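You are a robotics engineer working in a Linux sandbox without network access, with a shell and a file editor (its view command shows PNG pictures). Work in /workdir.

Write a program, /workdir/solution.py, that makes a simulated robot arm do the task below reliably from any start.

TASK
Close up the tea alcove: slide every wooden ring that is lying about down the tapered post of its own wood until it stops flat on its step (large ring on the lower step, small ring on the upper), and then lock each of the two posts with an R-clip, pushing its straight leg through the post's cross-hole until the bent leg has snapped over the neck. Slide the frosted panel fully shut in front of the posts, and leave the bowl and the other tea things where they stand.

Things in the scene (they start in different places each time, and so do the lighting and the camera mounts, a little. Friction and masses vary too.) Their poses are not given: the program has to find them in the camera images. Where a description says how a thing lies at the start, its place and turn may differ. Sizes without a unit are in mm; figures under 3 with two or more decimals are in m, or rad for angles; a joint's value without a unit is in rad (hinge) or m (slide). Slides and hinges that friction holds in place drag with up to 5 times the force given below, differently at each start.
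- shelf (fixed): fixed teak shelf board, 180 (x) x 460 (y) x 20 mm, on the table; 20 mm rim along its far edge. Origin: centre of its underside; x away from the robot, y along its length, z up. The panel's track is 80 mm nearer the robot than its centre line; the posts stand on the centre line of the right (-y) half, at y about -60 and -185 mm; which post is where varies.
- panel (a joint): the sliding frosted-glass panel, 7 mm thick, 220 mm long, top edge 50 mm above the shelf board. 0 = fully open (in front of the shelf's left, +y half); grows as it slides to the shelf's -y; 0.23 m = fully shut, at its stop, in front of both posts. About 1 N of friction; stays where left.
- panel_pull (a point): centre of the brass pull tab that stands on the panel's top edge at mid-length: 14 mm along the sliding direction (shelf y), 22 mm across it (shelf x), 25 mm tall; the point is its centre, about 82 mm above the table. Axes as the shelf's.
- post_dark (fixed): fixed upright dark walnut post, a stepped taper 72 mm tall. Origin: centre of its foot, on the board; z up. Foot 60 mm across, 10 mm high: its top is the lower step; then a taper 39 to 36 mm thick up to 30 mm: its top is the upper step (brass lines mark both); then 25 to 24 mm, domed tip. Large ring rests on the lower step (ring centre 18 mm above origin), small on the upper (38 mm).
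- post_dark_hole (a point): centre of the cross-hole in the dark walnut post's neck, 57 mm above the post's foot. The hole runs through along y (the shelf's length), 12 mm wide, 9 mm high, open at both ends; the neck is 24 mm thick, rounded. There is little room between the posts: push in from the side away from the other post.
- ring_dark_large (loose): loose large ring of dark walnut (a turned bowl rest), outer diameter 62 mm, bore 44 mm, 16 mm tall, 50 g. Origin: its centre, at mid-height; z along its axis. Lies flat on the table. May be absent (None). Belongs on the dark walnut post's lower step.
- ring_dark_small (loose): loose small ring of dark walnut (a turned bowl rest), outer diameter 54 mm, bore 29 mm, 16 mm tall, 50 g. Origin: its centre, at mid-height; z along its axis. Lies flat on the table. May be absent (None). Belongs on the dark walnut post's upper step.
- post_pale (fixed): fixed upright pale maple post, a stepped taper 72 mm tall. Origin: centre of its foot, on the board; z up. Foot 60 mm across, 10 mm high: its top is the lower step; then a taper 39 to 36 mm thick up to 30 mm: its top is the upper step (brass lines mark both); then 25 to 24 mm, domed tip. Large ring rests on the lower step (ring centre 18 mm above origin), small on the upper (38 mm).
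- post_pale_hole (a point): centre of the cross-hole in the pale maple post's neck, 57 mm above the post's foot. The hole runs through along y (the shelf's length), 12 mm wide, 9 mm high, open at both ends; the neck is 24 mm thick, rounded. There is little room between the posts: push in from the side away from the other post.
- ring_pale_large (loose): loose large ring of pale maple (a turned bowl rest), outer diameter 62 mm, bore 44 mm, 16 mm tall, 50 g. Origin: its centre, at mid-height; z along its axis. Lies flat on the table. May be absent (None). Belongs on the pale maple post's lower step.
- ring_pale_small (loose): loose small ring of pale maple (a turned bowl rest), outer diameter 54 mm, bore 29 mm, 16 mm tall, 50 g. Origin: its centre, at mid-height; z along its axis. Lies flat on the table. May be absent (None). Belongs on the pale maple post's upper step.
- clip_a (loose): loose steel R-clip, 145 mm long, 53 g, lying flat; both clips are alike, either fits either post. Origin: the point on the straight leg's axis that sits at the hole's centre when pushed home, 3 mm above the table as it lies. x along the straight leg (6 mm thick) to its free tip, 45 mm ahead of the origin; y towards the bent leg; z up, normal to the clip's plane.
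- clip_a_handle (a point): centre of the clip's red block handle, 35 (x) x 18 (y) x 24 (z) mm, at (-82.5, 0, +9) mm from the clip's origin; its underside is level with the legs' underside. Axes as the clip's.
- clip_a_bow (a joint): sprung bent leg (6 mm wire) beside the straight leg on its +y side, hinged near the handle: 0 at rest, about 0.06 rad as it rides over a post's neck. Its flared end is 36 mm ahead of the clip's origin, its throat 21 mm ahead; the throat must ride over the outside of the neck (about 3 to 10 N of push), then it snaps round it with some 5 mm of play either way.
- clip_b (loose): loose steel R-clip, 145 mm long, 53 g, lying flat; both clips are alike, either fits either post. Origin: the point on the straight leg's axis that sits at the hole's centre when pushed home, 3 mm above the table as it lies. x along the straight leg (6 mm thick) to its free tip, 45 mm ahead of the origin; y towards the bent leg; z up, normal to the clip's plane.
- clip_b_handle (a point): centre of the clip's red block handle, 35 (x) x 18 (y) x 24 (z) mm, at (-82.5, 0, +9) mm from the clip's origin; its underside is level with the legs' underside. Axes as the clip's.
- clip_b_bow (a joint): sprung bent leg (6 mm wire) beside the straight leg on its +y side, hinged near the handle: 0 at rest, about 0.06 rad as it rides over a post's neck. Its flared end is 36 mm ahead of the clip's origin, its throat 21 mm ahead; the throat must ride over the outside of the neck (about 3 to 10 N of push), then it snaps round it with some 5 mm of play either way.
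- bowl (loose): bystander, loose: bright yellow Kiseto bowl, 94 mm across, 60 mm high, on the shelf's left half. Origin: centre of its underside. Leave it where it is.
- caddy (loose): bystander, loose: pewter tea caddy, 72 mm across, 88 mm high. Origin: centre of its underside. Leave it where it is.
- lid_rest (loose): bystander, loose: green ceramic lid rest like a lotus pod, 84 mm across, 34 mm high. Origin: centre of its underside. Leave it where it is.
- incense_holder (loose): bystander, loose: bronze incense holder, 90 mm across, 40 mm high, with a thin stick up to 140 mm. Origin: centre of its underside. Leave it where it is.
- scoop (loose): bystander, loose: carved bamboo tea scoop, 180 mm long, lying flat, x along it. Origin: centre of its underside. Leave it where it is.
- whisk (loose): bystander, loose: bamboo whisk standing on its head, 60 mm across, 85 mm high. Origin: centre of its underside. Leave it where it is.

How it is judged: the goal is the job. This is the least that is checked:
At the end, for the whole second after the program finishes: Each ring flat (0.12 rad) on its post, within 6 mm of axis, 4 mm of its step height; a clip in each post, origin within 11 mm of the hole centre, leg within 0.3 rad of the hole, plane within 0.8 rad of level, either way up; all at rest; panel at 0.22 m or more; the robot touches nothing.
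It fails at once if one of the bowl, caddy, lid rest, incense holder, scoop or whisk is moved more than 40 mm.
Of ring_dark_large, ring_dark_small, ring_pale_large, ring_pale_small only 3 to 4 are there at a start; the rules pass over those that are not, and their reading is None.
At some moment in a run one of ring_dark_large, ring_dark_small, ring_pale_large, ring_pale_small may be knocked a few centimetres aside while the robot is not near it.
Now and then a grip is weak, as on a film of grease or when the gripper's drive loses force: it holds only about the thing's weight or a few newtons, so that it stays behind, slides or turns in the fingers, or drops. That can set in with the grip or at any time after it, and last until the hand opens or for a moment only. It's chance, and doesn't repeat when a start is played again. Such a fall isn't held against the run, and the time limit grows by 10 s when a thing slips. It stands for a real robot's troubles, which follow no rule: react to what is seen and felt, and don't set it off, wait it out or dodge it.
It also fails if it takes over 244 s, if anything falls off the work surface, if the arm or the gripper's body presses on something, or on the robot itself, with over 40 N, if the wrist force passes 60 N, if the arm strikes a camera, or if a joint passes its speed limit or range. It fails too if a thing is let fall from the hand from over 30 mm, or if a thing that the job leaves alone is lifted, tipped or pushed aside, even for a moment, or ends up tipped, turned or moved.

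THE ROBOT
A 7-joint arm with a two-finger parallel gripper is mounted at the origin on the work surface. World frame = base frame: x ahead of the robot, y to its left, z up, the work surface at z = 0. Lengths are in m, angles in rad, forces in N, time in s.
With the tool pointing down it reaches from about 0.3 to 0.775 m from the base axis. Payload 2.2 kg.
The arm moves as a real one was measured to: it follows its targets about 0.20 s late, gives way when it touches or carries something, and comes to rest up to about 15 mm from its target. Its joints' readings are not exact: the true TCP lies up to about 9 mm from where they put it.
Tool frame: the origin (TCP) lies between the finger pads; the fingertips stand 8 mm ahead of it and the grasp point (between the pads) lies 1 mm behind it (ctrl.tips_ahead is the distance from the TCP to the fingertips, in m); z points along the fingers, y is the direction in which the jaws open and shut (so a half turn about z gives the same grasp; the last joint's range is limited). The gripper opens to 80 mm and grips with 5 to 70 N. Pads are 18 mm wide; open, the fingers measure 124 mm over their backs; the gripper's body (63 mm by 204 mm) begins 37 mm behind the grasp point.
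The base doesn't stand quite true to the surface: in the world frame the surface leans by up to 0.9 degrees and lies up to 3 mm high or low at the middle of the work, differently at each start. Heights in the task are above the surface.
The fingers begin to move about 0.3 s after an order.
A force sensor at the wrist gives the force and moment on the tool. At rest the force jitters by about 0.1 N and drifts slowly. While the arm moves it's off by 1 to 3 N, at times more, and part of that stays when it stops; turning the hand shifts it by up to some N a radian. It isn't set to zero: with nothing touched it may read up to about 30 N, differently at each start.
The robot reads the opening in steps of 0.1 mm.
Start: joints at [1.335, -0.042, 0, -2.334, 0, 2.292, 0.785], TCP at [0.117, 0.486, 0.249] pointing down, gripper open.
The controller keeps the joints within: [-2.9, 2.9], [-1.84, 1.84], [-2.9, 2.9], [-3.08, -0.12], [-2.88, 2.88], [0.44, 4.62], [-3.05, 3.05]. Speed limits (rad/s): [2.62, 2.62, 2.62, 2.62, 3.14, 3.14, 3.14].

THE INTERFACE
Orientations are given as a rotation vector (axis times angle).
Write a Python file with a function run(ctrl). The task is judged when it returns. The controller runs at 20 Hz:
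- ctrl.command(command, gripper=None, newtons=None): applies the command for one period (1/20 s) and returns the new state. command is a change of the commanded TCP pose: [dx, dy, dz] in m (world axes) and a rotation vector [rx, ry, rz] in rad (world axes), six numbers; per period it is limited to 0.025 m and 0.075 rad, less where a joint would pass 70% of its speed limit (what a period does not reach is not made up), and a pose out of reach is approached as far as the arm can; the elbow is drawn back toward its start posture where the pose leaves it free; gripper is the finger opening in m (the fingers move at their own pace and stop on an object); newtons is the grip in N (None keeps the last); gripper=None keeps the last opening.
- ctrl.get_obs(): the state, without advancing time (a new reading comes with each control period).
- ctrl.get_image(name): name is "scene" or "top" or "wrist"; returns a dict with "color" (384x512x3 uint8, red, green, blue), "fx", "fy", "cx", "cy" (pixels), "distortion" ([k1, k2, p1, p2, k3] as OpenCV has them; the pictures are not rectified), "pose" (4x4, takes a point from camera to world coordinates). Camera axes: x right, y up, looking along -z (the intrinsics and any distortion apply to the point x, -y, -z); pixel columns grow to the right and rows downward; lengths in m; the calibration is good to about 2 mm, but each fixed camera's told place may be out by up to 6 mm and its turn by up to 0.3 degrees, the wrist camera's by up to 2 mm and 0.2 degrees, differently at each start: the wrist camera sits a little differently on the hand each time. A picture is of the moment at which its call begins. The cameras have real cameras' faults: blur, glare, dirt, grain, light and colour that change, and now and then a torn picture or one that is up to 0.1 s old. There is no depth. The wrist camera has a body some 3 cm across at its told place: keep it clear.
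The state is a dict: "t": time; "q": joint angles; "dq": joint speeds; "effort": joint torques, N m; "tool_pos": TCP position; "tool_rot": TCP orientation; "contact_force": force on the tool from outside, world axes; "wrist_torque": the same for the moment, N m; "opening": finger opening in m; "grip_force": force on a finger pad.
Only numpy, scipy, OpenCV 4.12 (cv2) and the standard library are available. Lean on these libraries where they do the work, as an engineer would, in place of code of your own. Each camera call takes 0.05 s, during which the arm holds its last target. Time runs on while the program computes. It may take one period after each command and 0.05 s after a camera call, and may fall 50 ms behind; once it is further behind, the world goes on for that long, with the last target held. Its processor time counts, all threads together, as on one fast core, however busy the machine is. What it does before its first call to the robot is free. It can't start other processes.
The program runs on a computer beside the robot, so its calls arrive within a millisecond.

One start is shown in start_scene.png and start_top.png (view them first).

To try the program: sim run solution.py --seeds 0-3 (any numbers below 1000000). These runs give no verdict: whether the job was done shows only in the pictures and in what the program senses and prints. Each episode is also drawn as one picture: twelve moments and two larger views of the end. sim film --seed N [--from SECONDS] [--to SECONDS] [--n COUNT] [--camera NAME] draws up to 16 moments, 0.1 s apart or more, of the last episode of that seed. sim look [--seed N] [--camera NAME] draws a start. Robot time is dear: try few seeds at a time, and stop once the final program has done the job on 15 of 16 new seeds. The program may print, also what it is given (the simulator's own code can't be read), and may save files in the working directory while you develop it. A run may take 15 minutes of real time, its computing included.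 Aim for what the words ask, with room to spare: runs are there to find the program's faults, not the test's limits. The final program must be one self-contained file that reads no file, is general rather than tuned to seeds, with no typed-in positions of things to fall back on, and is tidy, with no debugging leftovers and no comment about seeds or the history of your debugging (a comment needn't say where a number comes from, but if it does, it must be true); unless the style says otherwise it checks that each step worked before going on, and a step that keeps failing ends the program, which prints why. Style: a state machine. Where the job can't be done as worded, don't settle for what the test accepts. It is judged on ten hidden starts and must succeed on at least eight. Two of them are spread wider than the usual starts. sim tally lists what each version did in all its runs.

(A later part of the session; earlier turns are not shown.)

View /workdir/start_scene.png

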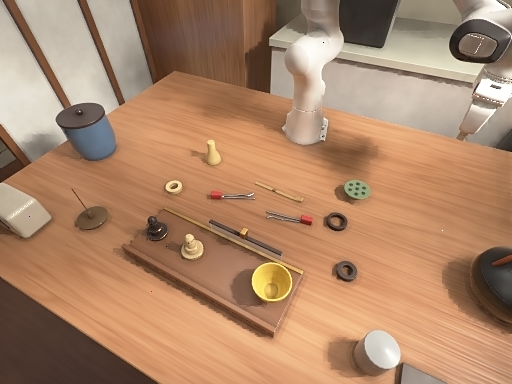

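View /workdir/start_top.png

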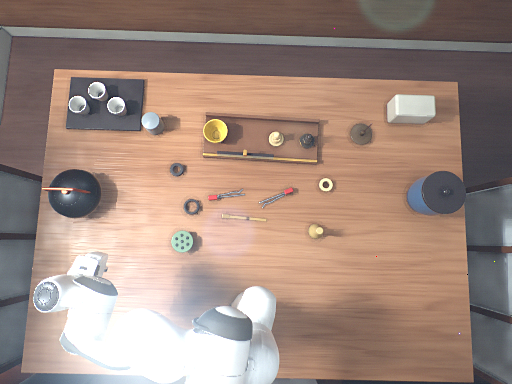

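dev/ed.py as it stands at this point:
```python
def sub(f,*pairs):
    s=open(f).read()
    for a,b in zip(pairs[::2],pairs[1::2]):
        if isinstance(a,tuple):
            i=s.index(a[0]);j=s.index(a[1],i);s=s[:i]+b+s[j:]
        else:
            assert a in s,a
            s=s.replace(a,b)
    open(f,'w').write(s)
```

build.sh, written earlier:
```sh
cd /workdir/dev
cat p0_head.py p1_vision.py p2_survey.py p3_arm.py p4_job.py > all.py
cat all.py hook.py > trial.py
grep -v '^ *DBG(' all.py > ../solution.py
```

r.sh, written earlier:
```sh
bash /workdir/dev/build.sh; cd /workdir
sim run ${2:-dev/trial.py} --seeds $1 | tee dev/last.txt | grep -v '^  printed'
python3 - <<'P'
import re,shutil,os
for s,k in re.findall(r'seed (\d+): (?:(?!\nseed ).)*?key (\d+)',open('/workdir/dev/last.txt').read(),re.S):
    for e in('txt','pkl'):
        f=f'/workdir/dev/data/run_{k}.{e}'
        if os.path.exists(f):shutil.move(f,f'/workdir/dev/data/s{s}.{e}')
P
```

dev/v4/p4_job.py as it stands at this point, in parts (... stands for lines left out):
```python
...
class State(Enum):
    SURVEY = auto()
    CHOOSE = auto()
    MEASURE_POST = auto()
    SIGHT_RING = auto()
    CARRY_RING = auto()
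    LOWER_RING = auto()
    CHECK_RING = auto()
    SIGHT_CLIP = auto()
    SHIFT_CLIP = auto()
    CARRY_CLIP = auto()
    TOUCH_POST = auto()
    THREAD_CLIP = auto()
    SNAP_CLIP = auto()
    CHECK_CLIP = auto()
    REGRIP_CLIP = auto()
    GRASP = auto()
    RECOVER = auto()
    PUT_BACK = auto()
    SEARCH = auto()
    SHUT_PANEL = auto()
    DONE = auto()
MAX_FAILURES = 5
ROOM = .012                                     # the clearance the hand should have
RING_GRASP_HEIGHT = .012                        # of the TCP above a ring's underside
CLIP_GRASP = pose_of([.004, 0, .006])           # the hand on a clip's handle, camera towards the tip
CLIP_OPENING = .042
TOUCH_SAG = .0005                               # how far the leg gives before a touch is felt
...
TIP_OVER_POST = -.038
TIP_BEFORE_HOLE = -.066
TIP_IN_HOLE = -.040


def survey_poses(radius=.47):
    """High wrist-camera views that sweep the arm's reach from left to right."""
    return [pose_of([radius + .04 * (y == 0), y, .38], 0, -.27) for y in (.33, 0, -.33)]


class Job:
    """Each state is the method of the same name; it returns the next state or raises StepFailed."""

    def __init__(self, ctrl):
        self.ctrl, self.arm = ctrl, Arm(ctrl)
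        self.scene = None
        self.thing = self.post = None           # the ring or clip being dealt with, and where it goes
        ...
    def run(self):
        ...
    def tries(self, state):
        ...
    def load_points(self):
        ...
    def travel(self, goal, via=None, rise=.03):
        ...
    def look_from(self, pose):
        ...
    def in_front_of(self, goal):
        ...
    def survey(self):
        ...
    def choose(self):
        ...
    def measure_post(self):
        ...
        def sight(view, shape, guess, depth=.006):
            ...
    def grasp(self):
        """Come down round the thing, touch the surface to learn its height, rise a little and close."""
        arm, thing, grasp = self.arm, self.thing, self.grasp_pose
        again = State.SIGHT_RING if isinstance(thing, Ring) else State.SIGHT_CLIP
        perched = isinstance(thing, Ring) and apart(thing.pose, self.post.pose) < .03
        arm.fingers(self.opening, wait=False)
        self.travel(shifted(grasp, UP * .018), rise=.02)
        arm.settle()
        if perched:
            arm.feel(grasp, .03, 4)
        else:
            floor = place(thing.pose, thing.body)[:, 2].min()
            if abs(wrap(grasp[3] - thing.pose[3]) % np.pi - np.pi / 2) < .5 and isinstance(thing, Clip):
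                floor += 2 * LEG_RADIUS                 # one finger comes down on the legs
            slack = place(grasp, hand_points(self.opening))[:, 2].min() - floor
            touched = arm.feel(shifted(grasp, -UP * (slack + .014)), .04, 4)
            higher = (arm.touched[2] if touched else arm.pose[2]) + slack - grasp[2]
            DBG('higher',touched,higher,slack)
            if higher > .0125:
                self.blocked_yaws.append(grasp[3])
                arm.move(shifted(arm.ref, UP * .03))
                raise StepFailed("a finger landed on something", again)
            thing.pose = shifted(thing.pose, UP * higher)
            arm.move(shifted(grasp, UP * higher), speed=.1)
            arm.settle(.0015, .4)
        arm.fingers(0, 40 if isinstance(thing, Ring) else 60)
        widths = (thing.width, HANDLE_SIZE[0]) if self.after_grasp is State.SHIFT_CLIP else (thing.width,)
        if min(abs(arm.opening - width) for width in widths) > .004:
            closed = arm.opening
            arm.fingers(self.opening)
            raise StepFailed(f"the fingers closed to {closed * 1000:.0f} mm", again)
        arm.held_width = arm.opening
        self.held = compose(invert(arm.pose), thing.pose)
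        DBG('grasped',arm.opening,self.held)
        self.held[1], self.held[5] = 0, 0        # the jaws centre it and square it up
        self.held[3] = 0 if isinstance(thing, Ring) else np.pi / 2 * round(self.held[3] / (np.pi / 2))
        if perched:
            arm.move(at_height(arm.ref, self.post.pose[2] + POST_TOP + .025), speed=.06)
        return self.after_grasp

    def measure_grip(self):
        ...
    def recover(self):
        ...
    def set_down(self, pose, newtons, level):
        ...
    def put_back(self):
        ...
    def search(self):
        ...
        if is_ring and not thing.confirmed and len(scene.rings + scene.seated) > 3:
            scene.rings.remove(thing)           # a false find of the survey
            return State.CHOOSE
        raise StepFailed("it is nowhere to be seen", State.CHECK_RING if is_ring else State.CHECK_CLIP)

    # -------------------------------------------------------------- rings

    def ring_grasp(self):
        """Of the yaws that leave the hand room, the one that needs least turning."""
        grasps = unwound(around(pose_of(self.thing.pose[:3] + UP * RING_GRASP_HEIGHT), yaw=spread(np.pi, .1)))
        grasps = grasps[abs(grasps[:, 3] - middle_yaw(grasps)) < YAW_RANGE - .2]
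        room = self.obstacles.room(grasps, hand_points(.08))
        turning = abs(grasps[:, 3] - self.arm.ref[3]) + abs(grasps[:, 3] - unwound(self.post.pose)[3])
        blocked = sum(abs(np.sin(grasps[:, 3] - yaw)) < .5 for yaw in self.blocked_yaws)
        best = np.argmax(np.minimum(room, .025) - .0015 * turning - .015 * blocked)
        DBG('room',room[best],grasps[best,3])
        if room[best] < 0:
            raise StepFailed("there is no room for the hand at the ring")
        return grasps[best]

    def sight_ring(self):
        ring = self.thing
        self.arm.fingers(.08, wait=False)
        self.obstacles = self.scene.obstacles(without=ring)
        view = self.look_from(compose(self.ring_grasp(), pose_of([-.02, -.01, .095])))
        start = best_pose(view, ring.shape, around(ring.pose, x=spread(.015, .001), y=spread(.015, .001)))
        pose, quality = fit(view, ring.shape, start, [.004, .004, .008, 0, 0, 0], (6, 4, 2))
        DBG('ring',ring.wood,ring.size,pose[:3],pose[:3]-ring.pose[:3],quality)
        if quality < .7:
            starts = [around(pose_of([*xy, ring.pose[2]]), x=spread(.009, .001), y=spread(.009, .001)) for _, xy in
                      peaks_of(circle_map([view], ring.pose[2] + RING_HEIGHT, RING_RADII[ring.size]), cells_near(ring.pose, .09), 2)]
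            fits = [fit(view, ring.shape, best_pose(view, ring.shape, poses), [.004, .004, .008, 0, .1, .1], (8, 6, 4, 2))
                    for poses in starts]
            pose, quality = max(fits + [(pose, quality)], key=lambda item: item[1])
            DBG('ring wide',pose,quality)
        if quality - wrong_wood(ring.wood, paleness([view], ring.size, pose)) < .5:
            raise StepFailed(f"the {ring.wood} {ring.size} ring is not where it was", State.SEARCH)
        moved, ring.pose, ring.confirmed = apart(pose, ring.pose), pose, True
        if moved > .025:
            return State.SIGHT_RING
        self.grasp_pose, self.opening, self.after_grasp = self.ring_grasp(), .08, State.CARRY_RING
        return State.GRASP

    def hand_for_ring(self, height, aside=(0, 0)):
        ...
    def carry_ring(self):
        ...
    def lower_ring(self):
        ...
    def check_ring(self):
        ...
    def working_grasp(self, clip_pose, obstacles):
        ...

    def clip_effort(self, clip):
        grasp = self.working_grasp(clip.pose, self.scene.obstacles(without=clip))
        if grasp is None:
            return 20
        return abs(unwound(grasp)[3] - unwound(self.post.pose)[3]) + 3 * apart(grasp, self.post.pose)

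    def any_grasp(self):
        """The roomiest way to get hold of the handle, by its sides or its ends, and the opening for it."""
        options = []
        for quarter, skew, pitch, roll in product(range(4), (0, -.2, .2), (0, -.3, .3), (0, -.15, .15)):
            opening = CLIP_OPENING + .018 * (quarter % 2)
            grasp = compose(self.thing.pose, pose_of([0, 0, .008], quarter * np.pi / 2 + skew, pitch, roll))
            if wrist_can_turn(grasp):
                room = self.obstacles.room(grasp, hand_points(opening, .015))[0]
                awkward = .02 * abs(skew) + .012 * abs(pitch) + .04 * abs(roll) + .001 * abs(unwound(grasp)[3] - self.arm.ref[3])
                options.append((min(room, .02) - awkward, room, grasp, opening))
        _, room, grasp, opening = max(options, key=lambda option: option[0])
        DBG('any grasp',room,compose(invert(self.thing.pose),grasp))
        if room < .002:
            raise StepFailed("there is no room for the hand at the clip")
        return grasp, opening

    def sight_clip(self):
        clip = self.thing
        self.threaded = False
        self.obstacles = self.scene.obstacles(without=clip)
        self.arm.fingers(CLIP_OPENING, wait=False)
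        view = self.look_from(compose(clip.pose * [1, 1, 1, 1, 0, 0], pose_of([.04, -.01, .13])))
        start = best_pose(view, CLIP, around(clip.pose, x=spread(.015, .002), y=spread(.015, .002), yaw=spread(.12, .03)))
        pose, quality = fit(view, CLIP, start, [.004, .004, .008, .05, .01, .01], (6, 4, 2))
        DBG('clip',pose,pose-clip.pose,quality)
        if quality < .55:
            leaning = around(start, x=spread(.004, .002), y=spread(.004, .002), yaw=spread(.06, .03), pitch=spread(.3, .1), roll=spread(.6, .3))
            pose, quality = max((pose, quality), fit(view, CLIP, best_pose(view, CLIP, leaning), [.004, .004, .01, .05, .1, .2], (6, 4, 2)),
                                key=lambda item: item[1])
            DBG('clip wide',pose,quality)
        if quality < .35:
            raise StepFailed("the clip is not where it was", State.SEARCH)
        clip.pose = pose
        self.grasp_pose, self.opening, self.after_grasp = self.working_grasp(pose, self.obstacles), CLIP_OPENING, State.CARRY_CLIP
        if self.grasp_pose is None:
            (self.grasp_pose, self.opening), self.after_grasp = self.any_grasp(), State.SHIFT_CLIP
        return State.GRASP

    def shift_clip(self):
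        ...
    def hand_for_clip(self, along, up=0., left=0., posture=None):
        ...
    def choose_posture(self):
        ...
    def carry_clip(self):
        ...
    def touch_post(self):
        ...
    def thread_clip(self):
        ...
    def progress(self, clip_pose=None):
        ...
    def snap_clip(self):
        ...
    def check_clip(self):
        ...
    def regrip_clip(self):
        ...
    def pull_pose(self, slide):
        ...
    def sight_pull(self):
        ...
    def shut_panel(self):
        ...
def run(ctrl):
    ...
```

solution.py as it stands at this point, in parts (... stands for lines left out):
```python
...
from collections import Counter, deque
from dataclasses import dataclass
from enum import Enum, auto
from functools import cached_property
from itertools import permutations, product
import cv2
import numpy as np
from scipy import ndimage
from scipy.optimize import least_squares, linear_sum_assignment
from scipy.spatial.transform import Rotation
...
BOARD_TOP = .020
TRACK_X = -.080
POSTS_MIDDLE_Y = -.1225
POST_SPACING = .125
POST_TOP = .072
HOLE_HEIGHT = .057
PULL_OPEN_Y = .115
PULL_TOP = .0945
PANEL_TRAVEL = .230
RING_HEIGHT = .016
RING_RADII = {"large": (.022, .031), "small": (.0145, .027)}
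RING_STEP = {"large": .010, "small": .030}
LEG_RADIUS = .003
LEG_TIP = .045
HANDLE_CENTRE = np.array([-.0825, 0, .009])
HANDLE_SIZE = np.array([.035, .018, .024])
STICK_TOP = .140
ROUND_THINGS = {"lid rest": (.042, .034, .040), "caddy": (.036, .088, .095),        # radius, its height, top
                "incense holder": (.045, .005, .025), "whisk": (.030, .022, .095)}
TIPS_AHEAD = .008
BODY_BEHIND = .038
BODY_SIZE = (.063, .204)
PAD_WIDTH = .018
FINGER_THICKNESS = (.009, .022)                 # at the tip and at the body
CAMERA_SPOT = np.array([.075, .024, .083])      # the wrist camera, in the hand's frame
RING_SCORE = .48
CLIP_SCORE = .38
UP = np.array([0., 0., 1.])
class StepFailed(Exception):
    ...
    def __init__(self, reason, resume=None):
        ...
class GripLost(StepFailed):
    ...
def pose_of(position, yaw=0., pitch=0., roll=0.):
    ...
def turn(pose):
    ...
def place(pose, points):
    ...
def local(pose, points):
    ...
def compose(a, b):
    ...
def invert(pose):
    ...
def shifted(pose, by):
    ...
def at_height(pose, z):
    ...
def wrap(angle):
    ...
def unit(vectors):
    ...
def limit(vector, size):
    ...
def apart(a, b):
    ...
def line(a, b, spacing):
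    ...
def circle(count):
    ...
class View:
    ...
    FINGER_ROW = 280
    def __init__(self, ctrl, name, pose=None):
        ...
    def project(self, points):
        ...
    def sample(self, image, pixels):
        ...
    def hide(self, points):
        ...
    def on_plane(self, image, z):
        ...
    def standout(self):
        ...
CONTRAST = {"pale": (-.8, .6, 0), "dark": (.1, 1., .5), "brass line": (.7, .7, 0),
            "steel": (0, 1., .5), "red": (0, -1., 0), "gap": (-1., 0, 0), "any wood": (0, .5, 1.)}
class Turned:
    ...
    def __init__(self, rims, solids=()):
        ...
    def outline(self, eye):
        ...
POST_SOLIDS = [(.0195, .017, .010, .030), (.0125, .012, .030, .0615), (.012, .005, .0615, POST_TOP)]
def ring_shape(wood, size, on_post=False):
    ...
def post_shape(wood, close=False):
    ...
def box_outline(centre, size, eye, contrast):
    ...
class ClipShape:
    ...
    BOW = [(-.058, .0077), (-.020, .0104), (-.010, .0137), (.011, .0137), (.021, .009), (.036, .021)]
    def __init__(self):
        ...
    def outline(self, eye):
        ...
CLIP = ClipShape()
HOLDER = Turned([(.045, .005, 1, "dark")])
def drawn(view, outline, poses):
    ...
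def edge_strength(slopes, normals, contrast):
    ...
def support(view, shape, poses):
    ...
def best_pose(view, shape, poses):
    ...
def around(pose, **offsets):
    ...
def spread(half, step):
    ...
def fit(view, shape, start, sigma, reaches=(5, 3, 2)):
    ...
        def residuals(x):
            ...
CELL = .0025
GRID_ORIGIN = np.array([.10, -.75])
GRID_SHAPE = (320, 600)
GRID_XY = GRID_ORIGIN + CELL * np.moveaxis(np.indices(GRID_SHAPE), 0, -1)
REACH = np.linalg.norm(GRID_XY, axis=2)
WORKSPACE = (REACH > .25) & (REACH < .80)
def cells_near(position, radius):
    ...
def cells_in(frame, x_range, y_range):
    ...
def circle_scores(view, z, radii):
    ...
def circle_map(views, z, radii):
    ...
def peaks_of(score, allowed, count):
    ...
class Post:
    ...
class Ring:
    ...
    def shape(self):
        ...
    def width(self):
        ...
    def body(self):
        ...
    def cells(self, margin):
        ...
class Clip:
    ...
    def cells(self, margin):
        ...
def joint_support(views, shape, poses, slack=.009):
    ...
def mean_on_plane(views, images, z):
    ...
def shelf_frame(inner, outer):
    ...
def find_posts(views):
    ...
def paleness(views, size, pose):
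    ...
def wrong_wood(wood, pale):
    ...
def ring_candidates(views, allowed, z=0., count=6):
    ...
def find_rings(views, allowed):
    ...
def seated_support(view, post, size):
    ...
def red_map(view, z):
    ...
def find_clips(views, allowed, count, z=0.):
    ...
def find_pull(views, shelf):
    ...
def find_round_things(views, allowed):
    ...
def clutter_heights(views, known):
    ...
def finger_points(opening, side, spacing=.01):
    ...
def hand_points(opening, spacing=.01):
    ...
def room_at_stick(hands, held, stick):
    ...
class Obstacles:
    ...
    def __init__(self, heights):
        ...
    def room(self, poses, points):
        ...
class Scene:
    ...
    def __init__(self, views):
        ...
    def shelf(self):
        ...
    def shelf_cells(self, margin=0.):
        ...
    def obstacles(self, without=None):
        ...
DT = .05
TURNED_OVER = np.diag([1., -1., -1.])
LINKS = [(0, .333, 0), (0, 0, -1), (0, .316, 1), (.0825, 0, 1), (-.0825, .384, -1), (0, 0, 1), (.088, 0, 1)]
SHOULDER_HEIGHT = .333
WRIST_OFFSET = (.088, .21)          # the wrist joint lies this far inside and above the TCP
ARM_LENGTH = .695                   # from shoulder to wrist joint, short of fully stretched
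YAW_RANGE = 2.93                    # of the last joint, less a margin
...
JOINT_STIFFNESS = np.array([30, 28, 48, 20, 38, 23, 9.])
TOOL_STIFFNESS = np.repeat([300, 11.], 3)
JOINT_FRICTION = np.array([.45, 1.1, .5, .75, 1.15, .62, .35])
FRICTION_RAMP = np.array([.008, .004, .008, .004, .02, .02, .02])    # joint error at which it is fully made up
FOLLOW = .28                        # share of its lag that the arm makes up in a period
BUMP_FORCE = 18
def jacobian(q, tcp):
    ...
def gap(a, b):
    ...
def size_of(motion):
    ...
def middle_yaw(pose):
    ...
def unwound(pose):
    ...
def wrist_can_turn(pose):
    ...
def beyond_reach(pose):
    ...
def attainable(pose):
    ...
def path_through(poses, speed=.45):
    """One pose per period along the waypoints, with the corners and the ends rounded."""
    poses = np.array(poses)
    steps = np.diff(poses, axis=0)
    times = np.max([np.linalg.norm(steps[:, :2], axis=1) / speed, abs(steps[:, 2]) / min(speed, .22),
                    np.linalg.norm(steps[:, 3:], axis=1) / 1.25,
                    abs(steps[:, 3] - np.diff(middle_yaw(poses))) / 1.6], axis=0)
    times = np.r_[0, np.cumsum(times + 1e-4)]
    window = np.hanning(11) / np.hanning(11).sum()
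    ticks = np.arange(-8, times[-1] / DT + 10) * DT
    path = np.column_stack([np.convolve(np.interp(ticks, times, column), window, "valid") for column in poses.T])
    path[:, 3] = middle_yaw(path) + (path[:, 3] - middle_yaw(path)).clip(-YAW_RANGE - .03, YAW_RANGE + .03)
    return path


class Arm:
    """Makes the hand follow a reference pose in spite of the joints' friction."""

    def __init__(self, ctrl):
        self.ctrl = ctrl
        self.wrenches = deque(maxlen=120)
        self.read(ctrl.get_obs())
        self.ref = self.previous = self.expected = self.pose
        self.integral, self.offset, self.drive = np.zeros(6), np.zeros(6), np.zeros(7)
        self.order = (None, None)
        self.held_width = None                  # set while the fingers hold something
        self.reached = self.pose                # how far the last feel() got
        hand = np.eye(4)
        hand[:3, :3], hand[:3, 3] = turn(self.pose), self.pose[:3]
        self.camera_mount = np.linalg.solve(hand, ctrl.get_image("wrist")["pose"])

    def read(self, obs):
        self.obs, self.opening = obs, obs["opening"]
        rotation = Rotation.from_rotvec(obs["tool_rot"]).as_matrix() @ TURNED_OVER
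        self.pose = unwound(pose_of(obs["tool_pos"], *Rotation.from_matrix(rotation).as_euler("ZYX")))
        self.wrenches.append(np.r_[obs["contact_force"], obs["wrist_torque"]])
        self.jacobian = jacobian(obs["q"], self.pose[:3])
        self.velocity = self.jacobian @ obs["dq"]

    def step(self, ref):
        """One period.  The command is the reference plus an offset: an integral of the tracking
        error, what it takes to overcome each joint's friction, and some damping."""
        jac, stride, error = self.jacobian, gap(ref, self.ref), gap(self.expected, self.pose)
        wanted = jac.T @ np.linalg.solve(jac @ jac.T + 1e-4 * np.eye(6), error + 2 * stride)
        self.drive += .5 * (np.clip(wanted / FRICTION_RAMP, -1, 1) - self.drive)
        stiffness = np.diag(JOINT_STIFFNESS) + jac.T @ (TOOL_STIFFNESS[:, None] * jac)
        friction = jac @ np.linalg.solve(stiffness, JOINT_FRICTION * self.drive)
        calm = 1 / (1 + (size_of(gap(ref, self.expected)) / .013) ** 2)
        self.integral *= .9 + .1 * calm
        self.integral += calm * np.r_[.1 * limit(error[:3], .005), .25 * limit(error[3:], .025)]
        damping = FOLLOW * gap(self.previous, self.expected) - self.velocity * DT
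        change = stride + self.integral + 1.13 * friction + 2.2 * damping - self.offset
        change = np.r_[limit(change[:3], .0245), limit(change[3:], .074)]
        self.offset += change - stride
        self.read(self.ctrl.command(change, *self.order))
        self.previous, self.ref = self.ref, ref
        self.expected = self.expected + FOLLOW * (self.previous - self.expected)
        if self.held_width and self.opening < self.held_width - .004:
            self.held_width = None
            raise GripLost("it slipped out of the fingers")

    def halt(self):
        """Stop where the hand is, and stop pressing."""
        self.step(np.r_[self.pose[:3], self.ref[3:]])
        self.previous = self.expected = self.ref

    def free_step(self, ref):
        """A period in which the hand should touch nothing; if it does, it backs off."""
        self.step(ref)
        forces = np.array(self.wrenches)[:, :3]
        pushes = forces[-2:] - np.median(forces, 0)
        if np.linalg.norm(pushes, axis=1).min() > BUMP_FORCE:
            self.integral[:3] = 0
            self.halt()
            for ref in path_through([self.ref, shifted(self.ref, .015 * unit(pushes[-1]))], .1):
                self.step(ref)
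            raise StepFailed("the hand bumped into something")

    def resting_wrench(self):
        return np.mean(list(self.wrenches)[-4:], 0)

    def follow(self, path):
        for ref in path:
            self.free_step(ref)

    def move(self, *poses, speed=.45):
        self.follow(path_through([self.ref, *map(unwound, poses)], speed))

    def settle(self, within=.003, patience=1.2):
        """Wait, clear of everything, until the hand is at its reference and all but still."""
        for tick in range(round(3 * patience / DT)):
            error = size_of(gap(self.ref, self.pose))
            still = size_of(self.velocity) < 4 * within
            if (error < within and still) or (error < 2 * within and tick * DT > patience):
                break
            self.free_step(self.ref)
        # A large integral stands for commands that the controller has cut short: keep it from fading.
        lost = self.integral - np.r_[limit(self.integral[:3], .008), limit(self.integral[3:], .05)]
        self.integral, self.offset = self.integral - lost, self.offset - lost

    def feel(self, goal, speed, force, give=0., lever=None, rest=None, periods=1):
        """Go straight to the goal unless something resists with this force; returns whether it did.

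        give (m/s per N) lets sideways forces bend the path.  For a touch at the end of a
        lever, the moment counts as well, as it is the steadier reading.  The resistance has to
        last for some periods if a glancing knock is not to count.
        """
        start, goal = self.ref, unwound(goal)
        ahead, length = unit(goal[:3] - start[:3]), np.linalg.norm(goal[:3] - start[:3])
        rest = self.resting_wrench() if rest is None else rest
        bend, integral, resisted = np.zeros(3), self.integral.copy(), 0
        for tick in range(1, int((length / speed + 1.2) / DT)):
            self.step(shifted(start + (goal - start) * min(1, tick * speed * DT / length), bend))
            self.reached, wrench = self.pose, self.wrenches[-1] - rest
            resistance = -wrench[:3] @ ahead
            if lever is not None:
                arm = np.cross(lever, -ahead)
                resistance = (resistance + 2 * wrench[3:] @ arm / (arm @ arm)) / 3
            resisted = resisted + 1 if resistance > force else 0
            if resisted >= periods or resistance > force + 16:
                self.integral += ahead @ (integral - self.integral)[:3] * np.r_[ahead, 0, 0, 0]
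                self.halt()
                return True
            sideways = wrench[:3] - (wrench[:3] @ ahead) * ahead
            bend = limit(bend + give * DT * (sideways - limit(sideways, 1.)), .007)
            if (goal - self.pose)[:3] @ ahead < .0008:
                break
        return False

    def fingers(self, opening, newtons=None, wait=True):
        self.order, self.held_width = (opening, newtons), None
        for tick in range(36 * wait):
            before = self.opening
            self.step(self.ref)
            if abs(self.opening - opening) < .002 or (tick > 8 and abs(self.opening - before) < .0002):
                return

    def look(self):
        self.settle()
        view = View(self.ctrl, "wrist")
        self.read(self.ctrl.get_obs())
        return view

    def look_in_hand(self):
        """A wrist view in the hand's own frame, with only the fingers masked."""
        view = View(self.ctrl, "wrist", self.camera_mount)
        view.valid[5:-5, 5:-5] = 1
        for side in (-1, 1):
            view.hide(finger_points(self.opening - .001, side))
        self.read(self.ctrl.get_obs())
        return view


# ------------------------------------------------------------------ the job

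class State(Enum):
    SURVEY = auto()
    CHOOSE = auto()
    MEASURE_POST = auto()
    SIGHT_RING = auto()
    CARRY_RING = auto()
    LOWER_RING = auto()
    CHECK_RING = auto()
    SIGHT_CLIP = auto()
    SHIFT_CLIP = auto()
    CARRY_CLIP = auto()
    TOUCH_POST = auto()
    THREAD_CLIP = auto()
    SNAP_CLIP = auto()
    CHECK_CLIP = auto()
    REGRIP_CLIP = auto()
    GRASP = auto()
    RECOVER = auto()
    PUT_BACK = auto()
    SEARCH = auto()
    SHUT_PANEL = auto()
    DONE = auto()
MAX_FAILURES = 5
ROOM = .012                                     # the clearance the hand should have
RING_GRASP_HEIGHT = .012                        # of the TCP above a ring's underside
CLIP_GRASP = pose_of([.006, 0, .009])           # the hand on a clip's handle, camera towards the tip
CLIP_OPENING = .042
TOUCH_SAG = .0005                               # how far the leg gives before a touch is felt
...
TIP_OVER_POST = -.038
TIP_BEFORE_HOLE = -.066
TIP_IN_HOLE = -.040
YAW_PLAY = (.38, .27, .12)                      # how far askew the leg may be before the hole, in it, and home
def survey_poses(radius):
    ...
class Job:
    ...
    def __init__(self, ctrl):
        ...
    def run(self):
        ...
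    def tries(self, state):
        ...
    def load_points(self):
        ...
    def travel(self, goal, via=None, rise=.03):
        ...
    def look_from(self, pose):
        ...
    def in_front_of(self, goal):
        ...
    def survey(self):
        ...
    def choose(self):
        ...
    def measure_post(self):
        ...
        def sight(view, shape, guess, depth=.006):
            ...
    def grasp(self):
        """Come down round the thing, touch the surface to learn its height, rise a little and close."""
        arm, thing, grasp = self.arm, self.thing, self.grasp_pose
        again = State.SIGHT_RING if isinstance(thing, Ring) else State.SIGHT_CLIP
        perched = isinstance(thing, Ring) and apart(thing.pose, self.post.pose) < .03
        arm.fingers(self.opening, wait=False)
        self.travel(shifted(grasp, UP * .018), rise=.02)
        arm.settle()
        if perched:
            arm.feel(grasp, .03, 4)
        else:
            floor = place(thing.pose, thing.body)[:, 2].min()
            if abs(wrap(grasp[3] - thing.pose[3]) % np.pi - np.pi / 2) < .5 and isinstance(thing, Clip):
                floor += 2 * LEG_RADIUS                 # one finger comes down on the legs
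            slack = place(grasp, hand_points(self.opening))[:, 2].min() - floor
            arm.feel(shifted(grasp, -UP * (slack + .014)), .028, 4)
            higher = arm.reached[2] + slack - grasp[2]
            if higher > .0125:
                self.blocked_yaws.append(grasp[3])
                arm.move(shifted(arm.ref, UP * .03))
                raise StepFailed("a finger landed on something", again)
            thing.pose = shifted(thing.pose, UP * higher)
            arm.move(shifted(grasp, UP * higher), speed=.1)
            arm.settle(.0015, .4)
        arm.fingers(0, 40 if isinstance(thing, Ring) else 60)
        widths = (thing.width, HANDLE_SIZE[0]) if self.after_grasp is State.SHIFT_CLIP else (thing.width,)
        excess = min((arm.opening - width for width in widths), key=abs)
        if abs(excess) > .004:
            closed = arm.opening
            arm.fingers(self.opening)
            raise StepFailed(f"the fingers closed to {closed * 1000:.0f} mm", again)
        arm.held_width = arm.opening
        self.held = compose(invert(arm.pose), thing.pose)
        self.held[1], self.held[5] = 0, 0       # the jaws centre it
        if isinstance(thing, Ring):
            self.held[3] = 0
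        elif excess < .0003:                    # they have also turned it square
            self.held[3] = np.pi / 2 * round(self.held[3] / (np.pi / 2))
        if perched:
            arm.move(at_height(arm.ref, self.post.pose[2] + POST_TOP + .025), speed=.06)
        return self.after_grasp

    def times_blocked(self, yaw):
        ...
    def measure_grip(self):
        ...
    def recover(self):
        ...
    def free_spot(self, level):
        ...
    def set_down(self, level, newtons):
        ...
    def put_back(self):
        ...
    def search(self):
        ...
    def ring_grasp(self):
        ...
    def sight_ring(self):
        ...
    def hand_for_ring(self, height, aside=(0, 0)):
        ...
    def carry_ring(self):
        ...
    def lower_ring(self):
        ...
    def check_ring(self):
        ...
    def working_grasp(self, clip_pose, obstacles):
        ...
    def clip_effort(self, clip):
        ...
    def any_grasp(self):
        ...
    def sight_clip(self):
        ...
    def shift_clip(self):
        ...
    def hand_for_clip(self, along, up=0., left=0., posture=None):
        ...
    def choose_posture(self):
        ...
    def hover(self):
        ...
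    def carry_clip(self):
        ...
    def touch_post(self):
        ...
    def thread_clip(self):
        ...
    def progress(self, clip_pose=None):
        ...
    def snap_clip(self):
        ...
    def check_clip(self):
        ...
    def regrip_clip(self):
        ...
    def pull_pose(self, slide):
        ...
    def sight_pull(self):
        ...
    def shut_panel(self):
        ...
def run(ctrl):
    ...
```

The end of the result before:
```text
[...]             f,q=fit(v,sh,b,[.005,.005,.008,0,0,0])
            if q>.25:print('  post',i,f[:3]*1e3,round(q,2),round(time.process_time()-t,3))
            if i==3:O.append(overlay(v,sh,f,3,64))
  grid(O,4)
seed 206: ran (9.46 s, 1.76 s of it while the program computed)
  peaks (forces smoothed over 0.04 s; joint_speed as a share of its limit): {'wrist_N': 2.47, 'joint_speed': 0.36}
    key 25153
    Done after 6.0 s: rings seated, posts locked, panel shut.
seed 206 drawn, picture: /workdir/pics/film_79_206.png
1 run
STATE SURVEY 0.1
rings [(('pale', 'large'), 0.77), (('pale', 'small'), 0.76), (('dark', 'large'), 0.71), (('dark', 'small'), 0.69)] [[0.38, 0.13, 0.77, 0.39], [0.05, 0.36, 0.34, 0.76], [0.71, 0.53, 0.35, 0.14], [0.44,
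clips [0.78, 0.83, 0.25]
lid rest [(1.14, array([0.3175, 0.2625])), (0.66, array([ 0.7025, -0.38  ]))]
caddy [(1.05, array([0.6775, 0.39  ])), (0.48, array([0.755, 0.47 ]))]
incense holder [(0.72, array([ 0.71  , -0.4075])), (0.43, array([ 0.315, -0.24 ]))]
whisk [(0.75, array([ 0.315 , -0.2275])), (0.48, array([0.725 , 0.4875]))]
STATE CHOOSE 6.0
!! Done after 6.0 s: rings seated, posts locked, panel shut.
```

```bash
cd /workdir/dev; export OMP_NUM_THREADS=1 OPENBLAS_NUM_THREADS=1; md5sum ../solution.py; cat > t10.py <<'P'
from all import *
import pickle
np.set_printoptions(precision=4,suppress=True,linewidth=200,legacy='1.25')
d=pickle.load(open('data/scene206.pkl','rb'));S=Scene.__new__(Scene)
S.inner,S.outer=S.posts=[Post(w,p) for w,p in d['posts']];S.rings=[];S.clips=[Clip(p) for p in d['clips']]
S.things,S.clutter,S.bowl,S.slide=d['things'],d['clutter'],d['bowl'],d['slide']
if __name__=='__main__':
  for c in S.clips:
    print('clip',c.pose,'in shelf',local(S.shelf,c.pose[:3]),wrap(c.pose[3]-S.shelf[3]),'slide',S.slide)
    O=S.obstacles(without=c)
    for name,xs,z,qs,sk,ps,rs in (('now',[0],.008,range(4),(0,-.2,.2),(0,-.3,.3),(0,-.15,.15)),
        ('lean',[0,.008],.008,(0,2),(0,-.2,.2),(0,-.3,.3,-.55,.55,-.8,.8),(0,-.15,.15)),
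        ('ends',[0],.008,(1,3),(0,-.2,.2,-.4,.4),(0,-.3,.3,-.55,.55,-.8,.8),(0,-.15,.15)),
        ('legs',[.035,.05],-.002,(0,2),(0,),(0,-.3,.3),(0,))):
        o=[]
        for x,q,s,p,r in product(xs,qs,sk,ps,rs):
            g=compose(c.pose,pose_of([x,0,z],q*np.pi/2+s,p,r))
            if wrist_can_turn(g):o.append((round(float(O.room(g,hand_points(.042+.018*(q%2),.015))[0]),4),x,q,s,p,r))
        print(name,sorted(o,reverse=True)[:5])
P
python3 t10.py
```

```text
76c0e7ab769a588ac8d420c76e00c8af  ../solution.py
clip [ 0.4725 -0.1     0.012  -1.5     0.      0.    ] in shelf [-0.1922 -0.1999  0.012 ] -1.461557409978812 slide 0.051000000000000004
now [(0.05, 0, 3, -0.2, -0.3, -0.15), (0.0478, 0, 3, 0, 0, -0.15), (0.0478, 0, 3, -0.2, 0, -0.15), (0.0478, 0, 1, 0, 0, 0.15), (0.0478, 0, 1, -0.2, 0, 0.15)]
lean [(0.0435, 0.008, 2, 0.2, 0, -0.15), (0.0435, 0.008, 0, 0.2, 0, 0.15), (0.043, 0, 2, 0.2, 0, -0.15), (0.043, 0, 0, 0.2, 0, 0.15), (0.0361, 0.008, 0, 0.2, -0.3, 0.15)]
ends [(0.05, 0, 3, -0.2, -0.3, -0.15), (0.0495, 0, 3, 0, -0.55, -0.15), (0.0478, 0, 3, 0, 0, -0.15), (0.0478, 0, 3, -0.2, 0, -0.15), (0.0478, 0, 3, -0.4, 0, -0.15)]
legs [(0.0232, 0.05, 2, 0, -0.3, 0), (0.0232, 0.05, 0, 0, 0.3, 0), (0.023, 0.05, 2, 0, 0, 0), (0.023, 0.05, 0, 0, 0, 0), (0.023, 0.035, 2, 0, 0, 0)]
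clip [ 0.5375  0.1325  0.012  -2.4     0.      0.    ] in shelf [-0.1361  0.0349  0.012 ] -2.3615574099788117 slide 0.051000000000000004
now [(0.005, 0, 2, -0.2, -0.3, -0.15), (0.005, 0, 0, -0.2, 0.3, 0.15), (0.0025, 0, 3, 0.2, 0.3, -0.15), (0.0025, 0, 1, 0.2, -0.3, 0.15), (0.0023, 0, 2, 0, -0.3, -0.15)]
lean [(0.0235, 0.008, 2, -0.2, -0.8, -0.15), (0.0235, 0.008, 0, -0.2, 0.8, 0.15), (0.0165, 0, 2, -0.2, -0.8, -0.15), (0.0165, 0, 0, -0.2, 0.8, 0.15), (0.0145, 0.008, 2, -0.2, -0.8, 0)]
ends [(0.025, 0, 3, 0.4, 0.8, -0.15), (0.025, 0, 1, 0.4, -0.8, 0.15), (0.0175, 0, 3, 0.4, 0.8, 0), (0.0175, 0, 1, 0.4, -0.8, 0), (0.015, 0, 3, 0.4, 0.55, -0.15)]
legs [(0.0135, 0.05, 2, 0, -0.3, 0), (0.0135, 0.05, 0, 0, 0.3, 0), (0.0025, 0.05, 2, 0, 0, 0), (0.0025, 0.05, 0, 0, 0, 0), (-0.0025, 0.035, 2, 0, 0, 0)]
```

```bash
cd /workdir/dev; export OMP_NUM_THREADS=1 OPENBLAS_NUM_THREADS=1; python3 - <<'P'
from ed import sub
sub('p4_job.py',
('    def any_grasp(self):','    def sight_clip'),'''    def any_grasp(self):
        """The roomiest way to get hold of the handle, by its sides or its ends, and the opening for it."""
        options = []
        for quarter in range(4):
            opening = CLIP_OPENING + .018 * (quarter % 2)
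            points = hand_points(opening, .015)
            square = pose_of([0, 0, .008], quarter * np.pi / 2)
            holds = around(square, x=[0] if quarter % 2 else (0, -.008, .008),
                           yaw=(0, -.2, .2), pitch=(0, -.3, .3, -.5, .5, -.65, .65), roll=(0, -.15, .15))
            for hold in holds:
                grasp = unwound(compose(self.thing.pose, hold))
                lowest = place(hold, points[points[:, 2] >= BODY_BEHIND])[:, 2].min()      # of the body and the camera
                if wrist_can_turn(grasp) and lowest > .012 and beyond_reach(grasp) < .01:
                    room = self.obstacles.room(grasp, points)[0]
                    awkward = (abs(hold - square) @ [.1, 0, 0, .02, .012, .03] + .015 * self.times_blocked(grasp[3])
                               + .001 * abs(grasp[3] - self.arm.ref[3]))
                    options.append((min(room, .02) - awkward - (room < .002), room, grasp, opening))
        _, room, grasp, opening = max(options, key=lambda option: option[0], default=(0, 0, None, None))
        DBG('any grasp',room,compose(invert(self.thing.pose),grasp))
        if room < .002:
            raise StepFailed("there is no room for the hand at the clip")
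        return grasp, opening

''',
('    def ring_grasp(self):','    def sight_ring'),'''    def ring_grasp(self):
        """Of the grasps that leave the hand room, the one that needs least turning and leaning."""
        centre = pose_of(self.thing.pose[:3] + UP * RING_GRASP_HEIGHT)
        grasps = unwound(around(centre, yaw=spread(np.pi, .1), pitch=(0, -.22, .22)))
        grasps = grasps[abs(grasps[:, 3] - middle_yaw(grasps)) < YAW_RANGE - .2]
        room = self.obstacles.room(grasps, hand_points(.08))
        turning = abs(grasps[:, 3] - self.arm.ref[3]) + abs(grasps[:, 3] - unwound(self.post.pose)[3])
        awkward = .0015 * turning + .015 * self.times_blocked(grasps[:, 3]) + .006 * (grasps[:, 4] != 0)
        best = np.argmax(np.minimum(room, .025) + 2 * np.minimum(room, .008) - awkward
                         - (grasps[:, 4] != 0) * (room[grasps[:, 4] == 0].max() > .008))
        DBG('room',room[best],grasps[best,3:])
        if room[best] < 0:
            raise StepFailed("there is no room for the hand at the ring")
        return grasps[best]

''',
('        self.held[1], self.held[5] = 0, 0','        if perched:\n            arm.move(at_h'),'''        self.held[1] = 0                        # the jaws centre it
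        if isinstance(thing, Ring):
            axis = turn(self.held) @ UP
            self.held[3:] = 0, np.arctan2(axis[0], axis[2]), 0
        elif excess < .0003:                    # they have also turned it square
            self.held = squared(self.held)
''')
sub('p4_job.py',
"""        awkward = .0015 * turning + .015 * self.times_blocked(grasps[:, 3]) + .006 * (grasps[:, 4] != 0)
        best = np.argmax(np.minimum(room, .025) + 2 * np.minimum(room, .008) - awkward
                         - (grasps[:, 4] != 0) * (room[grasps[:, 4] == 0].max() > .008))
""","""        leaning = grasps[:, 4] != 0
        needless = leaning & (room[~leaning].max() > .008)
        cramped = 2 * np.maximum(.008 - room, 0)
        best = np.argmax(np.minimum(room, .025) - cramped - .0015 * turning
                         - .015 * self.times_blocked(grasps[:, 3]) - needless)
""",
"class Job:",'''def squared(held):
    """The pose in the hand after the least turn that lays a box's nearest face flat on a pad."""
    axes = turn(held)
    nearest = axes[:, abs(axes[1]).argmax()]
    nudge = Rotation.align_vectors([0, np.sign(nearest[1]), 0], nearest)[0]
    return pose_of(held[:3], *(nudge * Rotation.from_matrix(axes)).as_euler("ZYX"))


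class Job:''')
P
bash build.sh; cat > t11.py <<'P'
from t10 import *
import all as A,time,types
A.DBG=lambda *a:L.append(a)
L=[]
print(squared(pose_of([0,0,0],.05,.01,.02)),squared(invert(pose_of([0,0,0],np.pi/2+.1,.5,.15))),invert(pose_of([0,0,0],np.pi/2+.1,.5,.15)))
J=Job.__new__(Job);J.scene=S;J.blocked_yaws=[];J.post=S.inner;J.arm=types.SimpleNamespace(ref=pose_of([.5,0,.2]))
c=S.clips[1];J.thing=c;J.obstacles=S.obstacles(without=c);t=time.process_time();J.any_grasp();print(L[-1],time.process_time()-t)
for y in(.0,.065):
 for dist in(.035,.045,.06):
  row=[]
  for yaw in np.arange(-np.pi/2,-3*np.pi/2-.01,-np.pi/8):
    c.pose=compose(S.shelf,pose_of([-.08-dist,y,.012],yaw))
    try:J.any_grasp()
    except StepFailed:pass
    row.append(round(float(L[-1][1])*1e3))
  print('clip',y,dist,row)
for y in(0,.065):
 for dist in(.041,.05,.06):
  J.thing=Ring('dark','large',compose(S.shelf,pose_of([-.08-dist,y,0]))*[1,1,1,0,0,0])
  try:J.ring_grasp()
  except StepFailed:pass
  print('ring',y,dist,L[-1])
P
python3 t11.py
```

```text
[ 0.      0.      0.     -0.      0.0105  0.    ] [ 0.      0.      0.     -1.5708  0.      0.5066] [ 0.      0.      0.     -1.659  -0.1015  0.5111]
('any grasp', 0.01, array([ 0.008 ,  0.    ,  0.008 ,  2.9416, -0.65  ,  0.    ])) 0.12042467599999995
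clip 0.0 0.035 [15, 7, 5, 16, 20, 18, -7, 7, 15]
clip 0.0 0.045 [22, 18, 15, 19, 25, 19, 5, 16, 22]
clip 0.0 0.06 [18, 21, 21, 25, 27, 22, 19, 25, 18]
clip 0.065 0.035 [15, 7, -7, 15, 22, 18, -5, 7, 15]
clip 0.065 0.045 [20, 18, 2, 25, 25, 20, 2, 18, 20]
clip 0.065 0.06 [18, 20, 11, 22, 25, 22, 11, 21, 18]
ring 0 0.041 ('room', 0.01, array([ 0.  , -0.22,  0.  ]))
ring 0 0.05 ('room', 0.007, array([-0.,  0.,  0.]))
ring 0 0.06 ('room', 0.022499999, array([3.1832, 0.    , 0.    ]))
ring 0.065 0.041 ('room', 0.0075, array([3.1 , 0.22, 0.  ]))
ring 0.065 0.05 ('room', 0.0175, array([3.1 , 0.22, 0.  ]))
ring 0.065 0.06 ('room', 0.017, array([3.1, 0. , 0. ]))
```

```bash
cd /workdir/dev; bash build.sh; sed 's/needless = leaning & .*/needless = ~leaning/' trial.py > f4.py; bash r.sh 206 dev/f4.py; grep -E "^room|any grasp|^grasped|^grip|lowered|seated|higher|free spot|^clip |check clip" data/s206.txt | cut -c1-140; python3 - <<'P'
import pickle,numpy as np
F,L,V=pickle.load(open('data/s206.pkl','rb'))
st=np.array([l[1] for l in L]);T=np.array([l[0] for l in L]);print(T[st=='SHIFT_CLIP'][[0,-1]]);q=np.array([l[8] for l in L]);print(q.min(0).round(2),q.max(0).round(2))
P
```

```text
seed 206: ran (134.05 s, 3.6 s of it while the program computed)
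  peaks (forces smoothed over 0.04 s; joint_speed as a share of its limit): {'wrist_N': 13.9, 'joint_speed': 0.65}
    key 25153
    Done after 132.7 s: rings seated, posts locked, panel shut.
seed 206 drawn, picture: /workdir/pics/film_80_206.png
1 run
room 0.039 [ 1.5  -0.22  0.  ]
room 0.041 [ 1.5  -0.22  0.  ]
higher 0.0058 0.0022
grasped 0.0618 [-0.0026  0.0008 -0.0111 -1.5017  0.0178 -0.2176]
grip [-0.0001  0.0012 -0.0136  0.      0.2224 -0.0005] 0.7454
lowered False 0.0005 [-0.0011  0.    ]
seated 0.8541 0.8669 [ 0.0004 -0.      0.0022  0.     -0.024  -0.019 ]
room 0.0172 [2.7  0.22 0.  ]
room 0.0162 [2.5  0.22 0.  ]
higher 0.0035 0.0022
grasped 0.0536 [ 0.0027  0.0004 -0.0114 -2.4883  0.1752  0.1337]
grip [ 0.0058  0.0009 -0.0158  0.     -0.1941  0.0001] 0.7719
lowered False -0.0032 [-0.0005  0.0003]
seated 0.6454 0.4188 [-0.0014  0.0054  0.0097  0.      0.0627  0.1131]
room 0.0215 [-0.4   0.22  0.  ]
room 0.0217 [-0.5   0.22  0.  ]
higher 0.0072 0.0022
grasped 0.0607 [ 0.002  -0.0003 -0.0112  0.5119 -0.191  -0.1072]
grip [ 0.0022  0.0004 -0.0136  0.     -0.2514  0.0014] 0.8035
lowered False 0.0008 [-0.0012  0.0004]
seated 0.8121 0.7724 [-0.0001 -0.0011  0.0017  0.     -0.0669 -0.    ]
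room 0.0251 [-1.6  -0.22  0.  ]
room 0.0262 [-1.6  -0.22  0.  ]
higher 0.0044 0.0022
grasped 0.0537 [-0.0023 -0.0004 -0.0109  1.6004 -0.0035  0.2205]
grip [-0.004   0.0005 -0.0132  0.      0.2245  0.0002] 0.7408
lowered True -0.0005 [0.0002 0.0006]
seated 0.7337 0.5072 [-0.0002 -0.0067  0.0089  0.     -0.1316 -0.0805]
clip [ 0.4732 -0.0935  0.0105 -1.4982  0.0024  0.0065] [ 0.0007  0.0065 -0.0015  0.0018  0.0024  0.0065] 0.8962
higher 0.0038 0.0131
grasped 0.0175 [-0.0058 -0.0001 -0.0084  0.0002  0.0005  0.0003]
grip [-0.008   0.0024 -0.0085 -0.0244  0.0019  0.0002] 0.5915
grip far [-0.0081  0.0024 -0.0084 -0.025   0.0088  0.0002] 0.5892
grip [-0.0082  0.0022 -0.0087 -0.0261  0.0045  0.    ] 0.7534
grip [-0.0082  0.0023 -0.0087 -0.0272  0.0057 -0.0002] 0.7499
check clip [0.0007 0.0026 0.0013] [ 0.0617 -0.1897 -0.3965] 0.8113
clip [ 0.5311  0.1347  0.011  -2.3537  0.0012  0.0014] [-0.0064  0.0022 -0.001   0.0463  0.0012  0.0014] 0.8966
any grasp 0.0076 [ 0.    -0.     0.008 -0.2    0.5    0.15 ]
higher 0.003 0.0049
grasped 0.018 [ 0.004  -0.0011 -0.0063  0.3006 -0.4498 -0.2704]
free spot [ 0.   -0.08  0.   -0.3   0.    0.  ]
clip [ 0.5352  0.0505  0.0095 -2.6128 -0.0012  0.0017] [ 0.0042 -0.0042 -0.0044  0.0409 -0.0012  0.0017] 0.9016
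higher 0.0051 0.013
grasped 0.0175 [-0.0059 -0.0001 -0.0085  0.0001  0.     -0.0002]
grip [-0.0028  0.002  -0.0092 -0.0286  0.0041 -0.0005] 0.8821
grip [-0.0033  0.0016 -0.0097 -0.0239  0.0103 -0.0006] 0.8719
grip [-0.0034  0.0016 -0.0101 -0.0263  0.014  -0.0013] 0.8997
check clip [-0.0008  0.0023  0.0014] [ 0.1353 -0.1711 -0.4249] 0.7862
!! Done after 132.7 s: rings seated, posts locked, panel shut.
[ 98.2667 101.0667]
[-0.83 -0.33 -0.7  -2.48 -0.47  2.2  -2.79] [ 1.33  0.85  0.49 -1.56  0.31  3.6   2.75]
```

View /workdir/pics/film_80_206.png

```bash
cd /workdir/dev; awk 'length>120{print FILENAME":"FNR": "$0}' ../solution.py; md5sum ../solution.py; bash r.sh 300-303 solution.py
```

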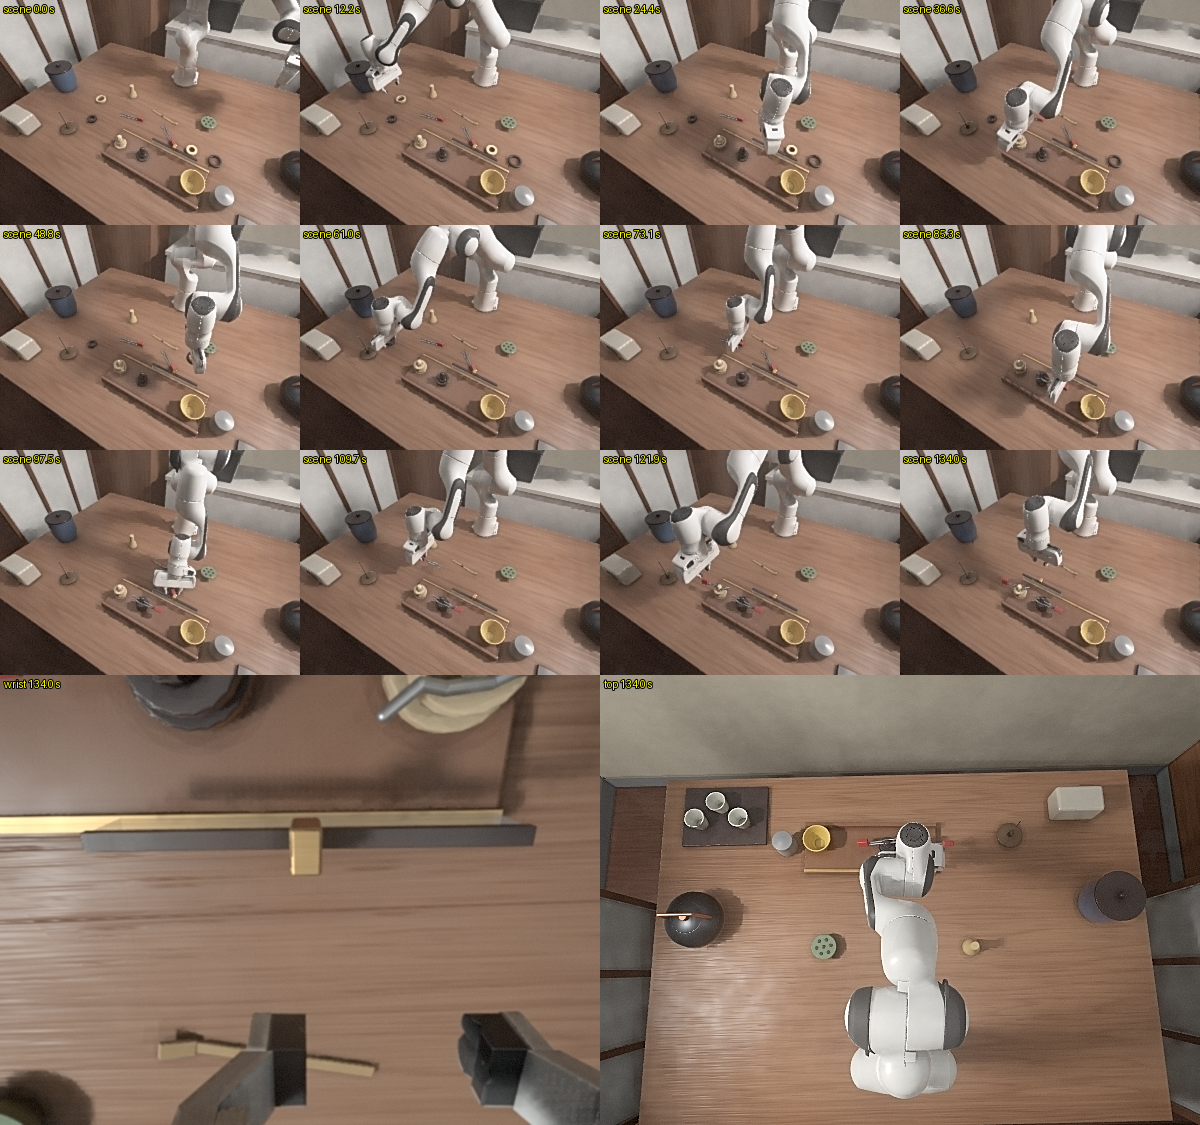

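```text
df3f17390038b5bc031fcb3e4a7c4ffb  ../solution.py
seed 300: ran (126.49 s, 3.19 s of it while the program computed)
  peaks (forces smoothed over 0.04 s; joint_speed as a share of its limit): {'wrist_N': 13.54, 'joint_speed': 0.56}
    Done after 125.2 s: rings seated, posts locked, panel shut.
seed 301: ran (149.4 s, 4.0 s of it while the program computed)
  peaks (forces smoothed over 0.04 s; joint_speed as a share of its limit): {'wrist_N': 13.41, 'joint_speed': 0.68}
    Done after 148.1 s: rings seated, posts locked, panel shut.
seed 302: ran (142.67 s, 3.67 s of it while the program computed)
  peaks (forces smoothed over 0.04 s; joint_speed as a share of its limit): {'wrist_N': 11.92, 'joint_speed': 0.55}
    17.7 s, CARRY_RING: it slipped out of the fingers
    Done after 141.4 s: rings seated, posts locked, panel shut.
seed 303: ran (121.42 s, 3.77 s of it while the program computed)
  peaks (forces smoothed over 0.04 s; joint_speed as a share of its limit): {'wrist_N': 13.18, 'joint_speed': 0.53}
    Done after 120.1 s: rings seated, posts locked, panel shut.
seed 300 drawn, picture: /workdir/pics/film_84_300.png
seed 301 drawn, picture: /workdir/pics/film_84_301.png
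seed 302 drawn, picture: /workdir/pics/film_84_302.png
seed 303 drawn, picture: /workdir/pics/film_84_303.png
4 run
```

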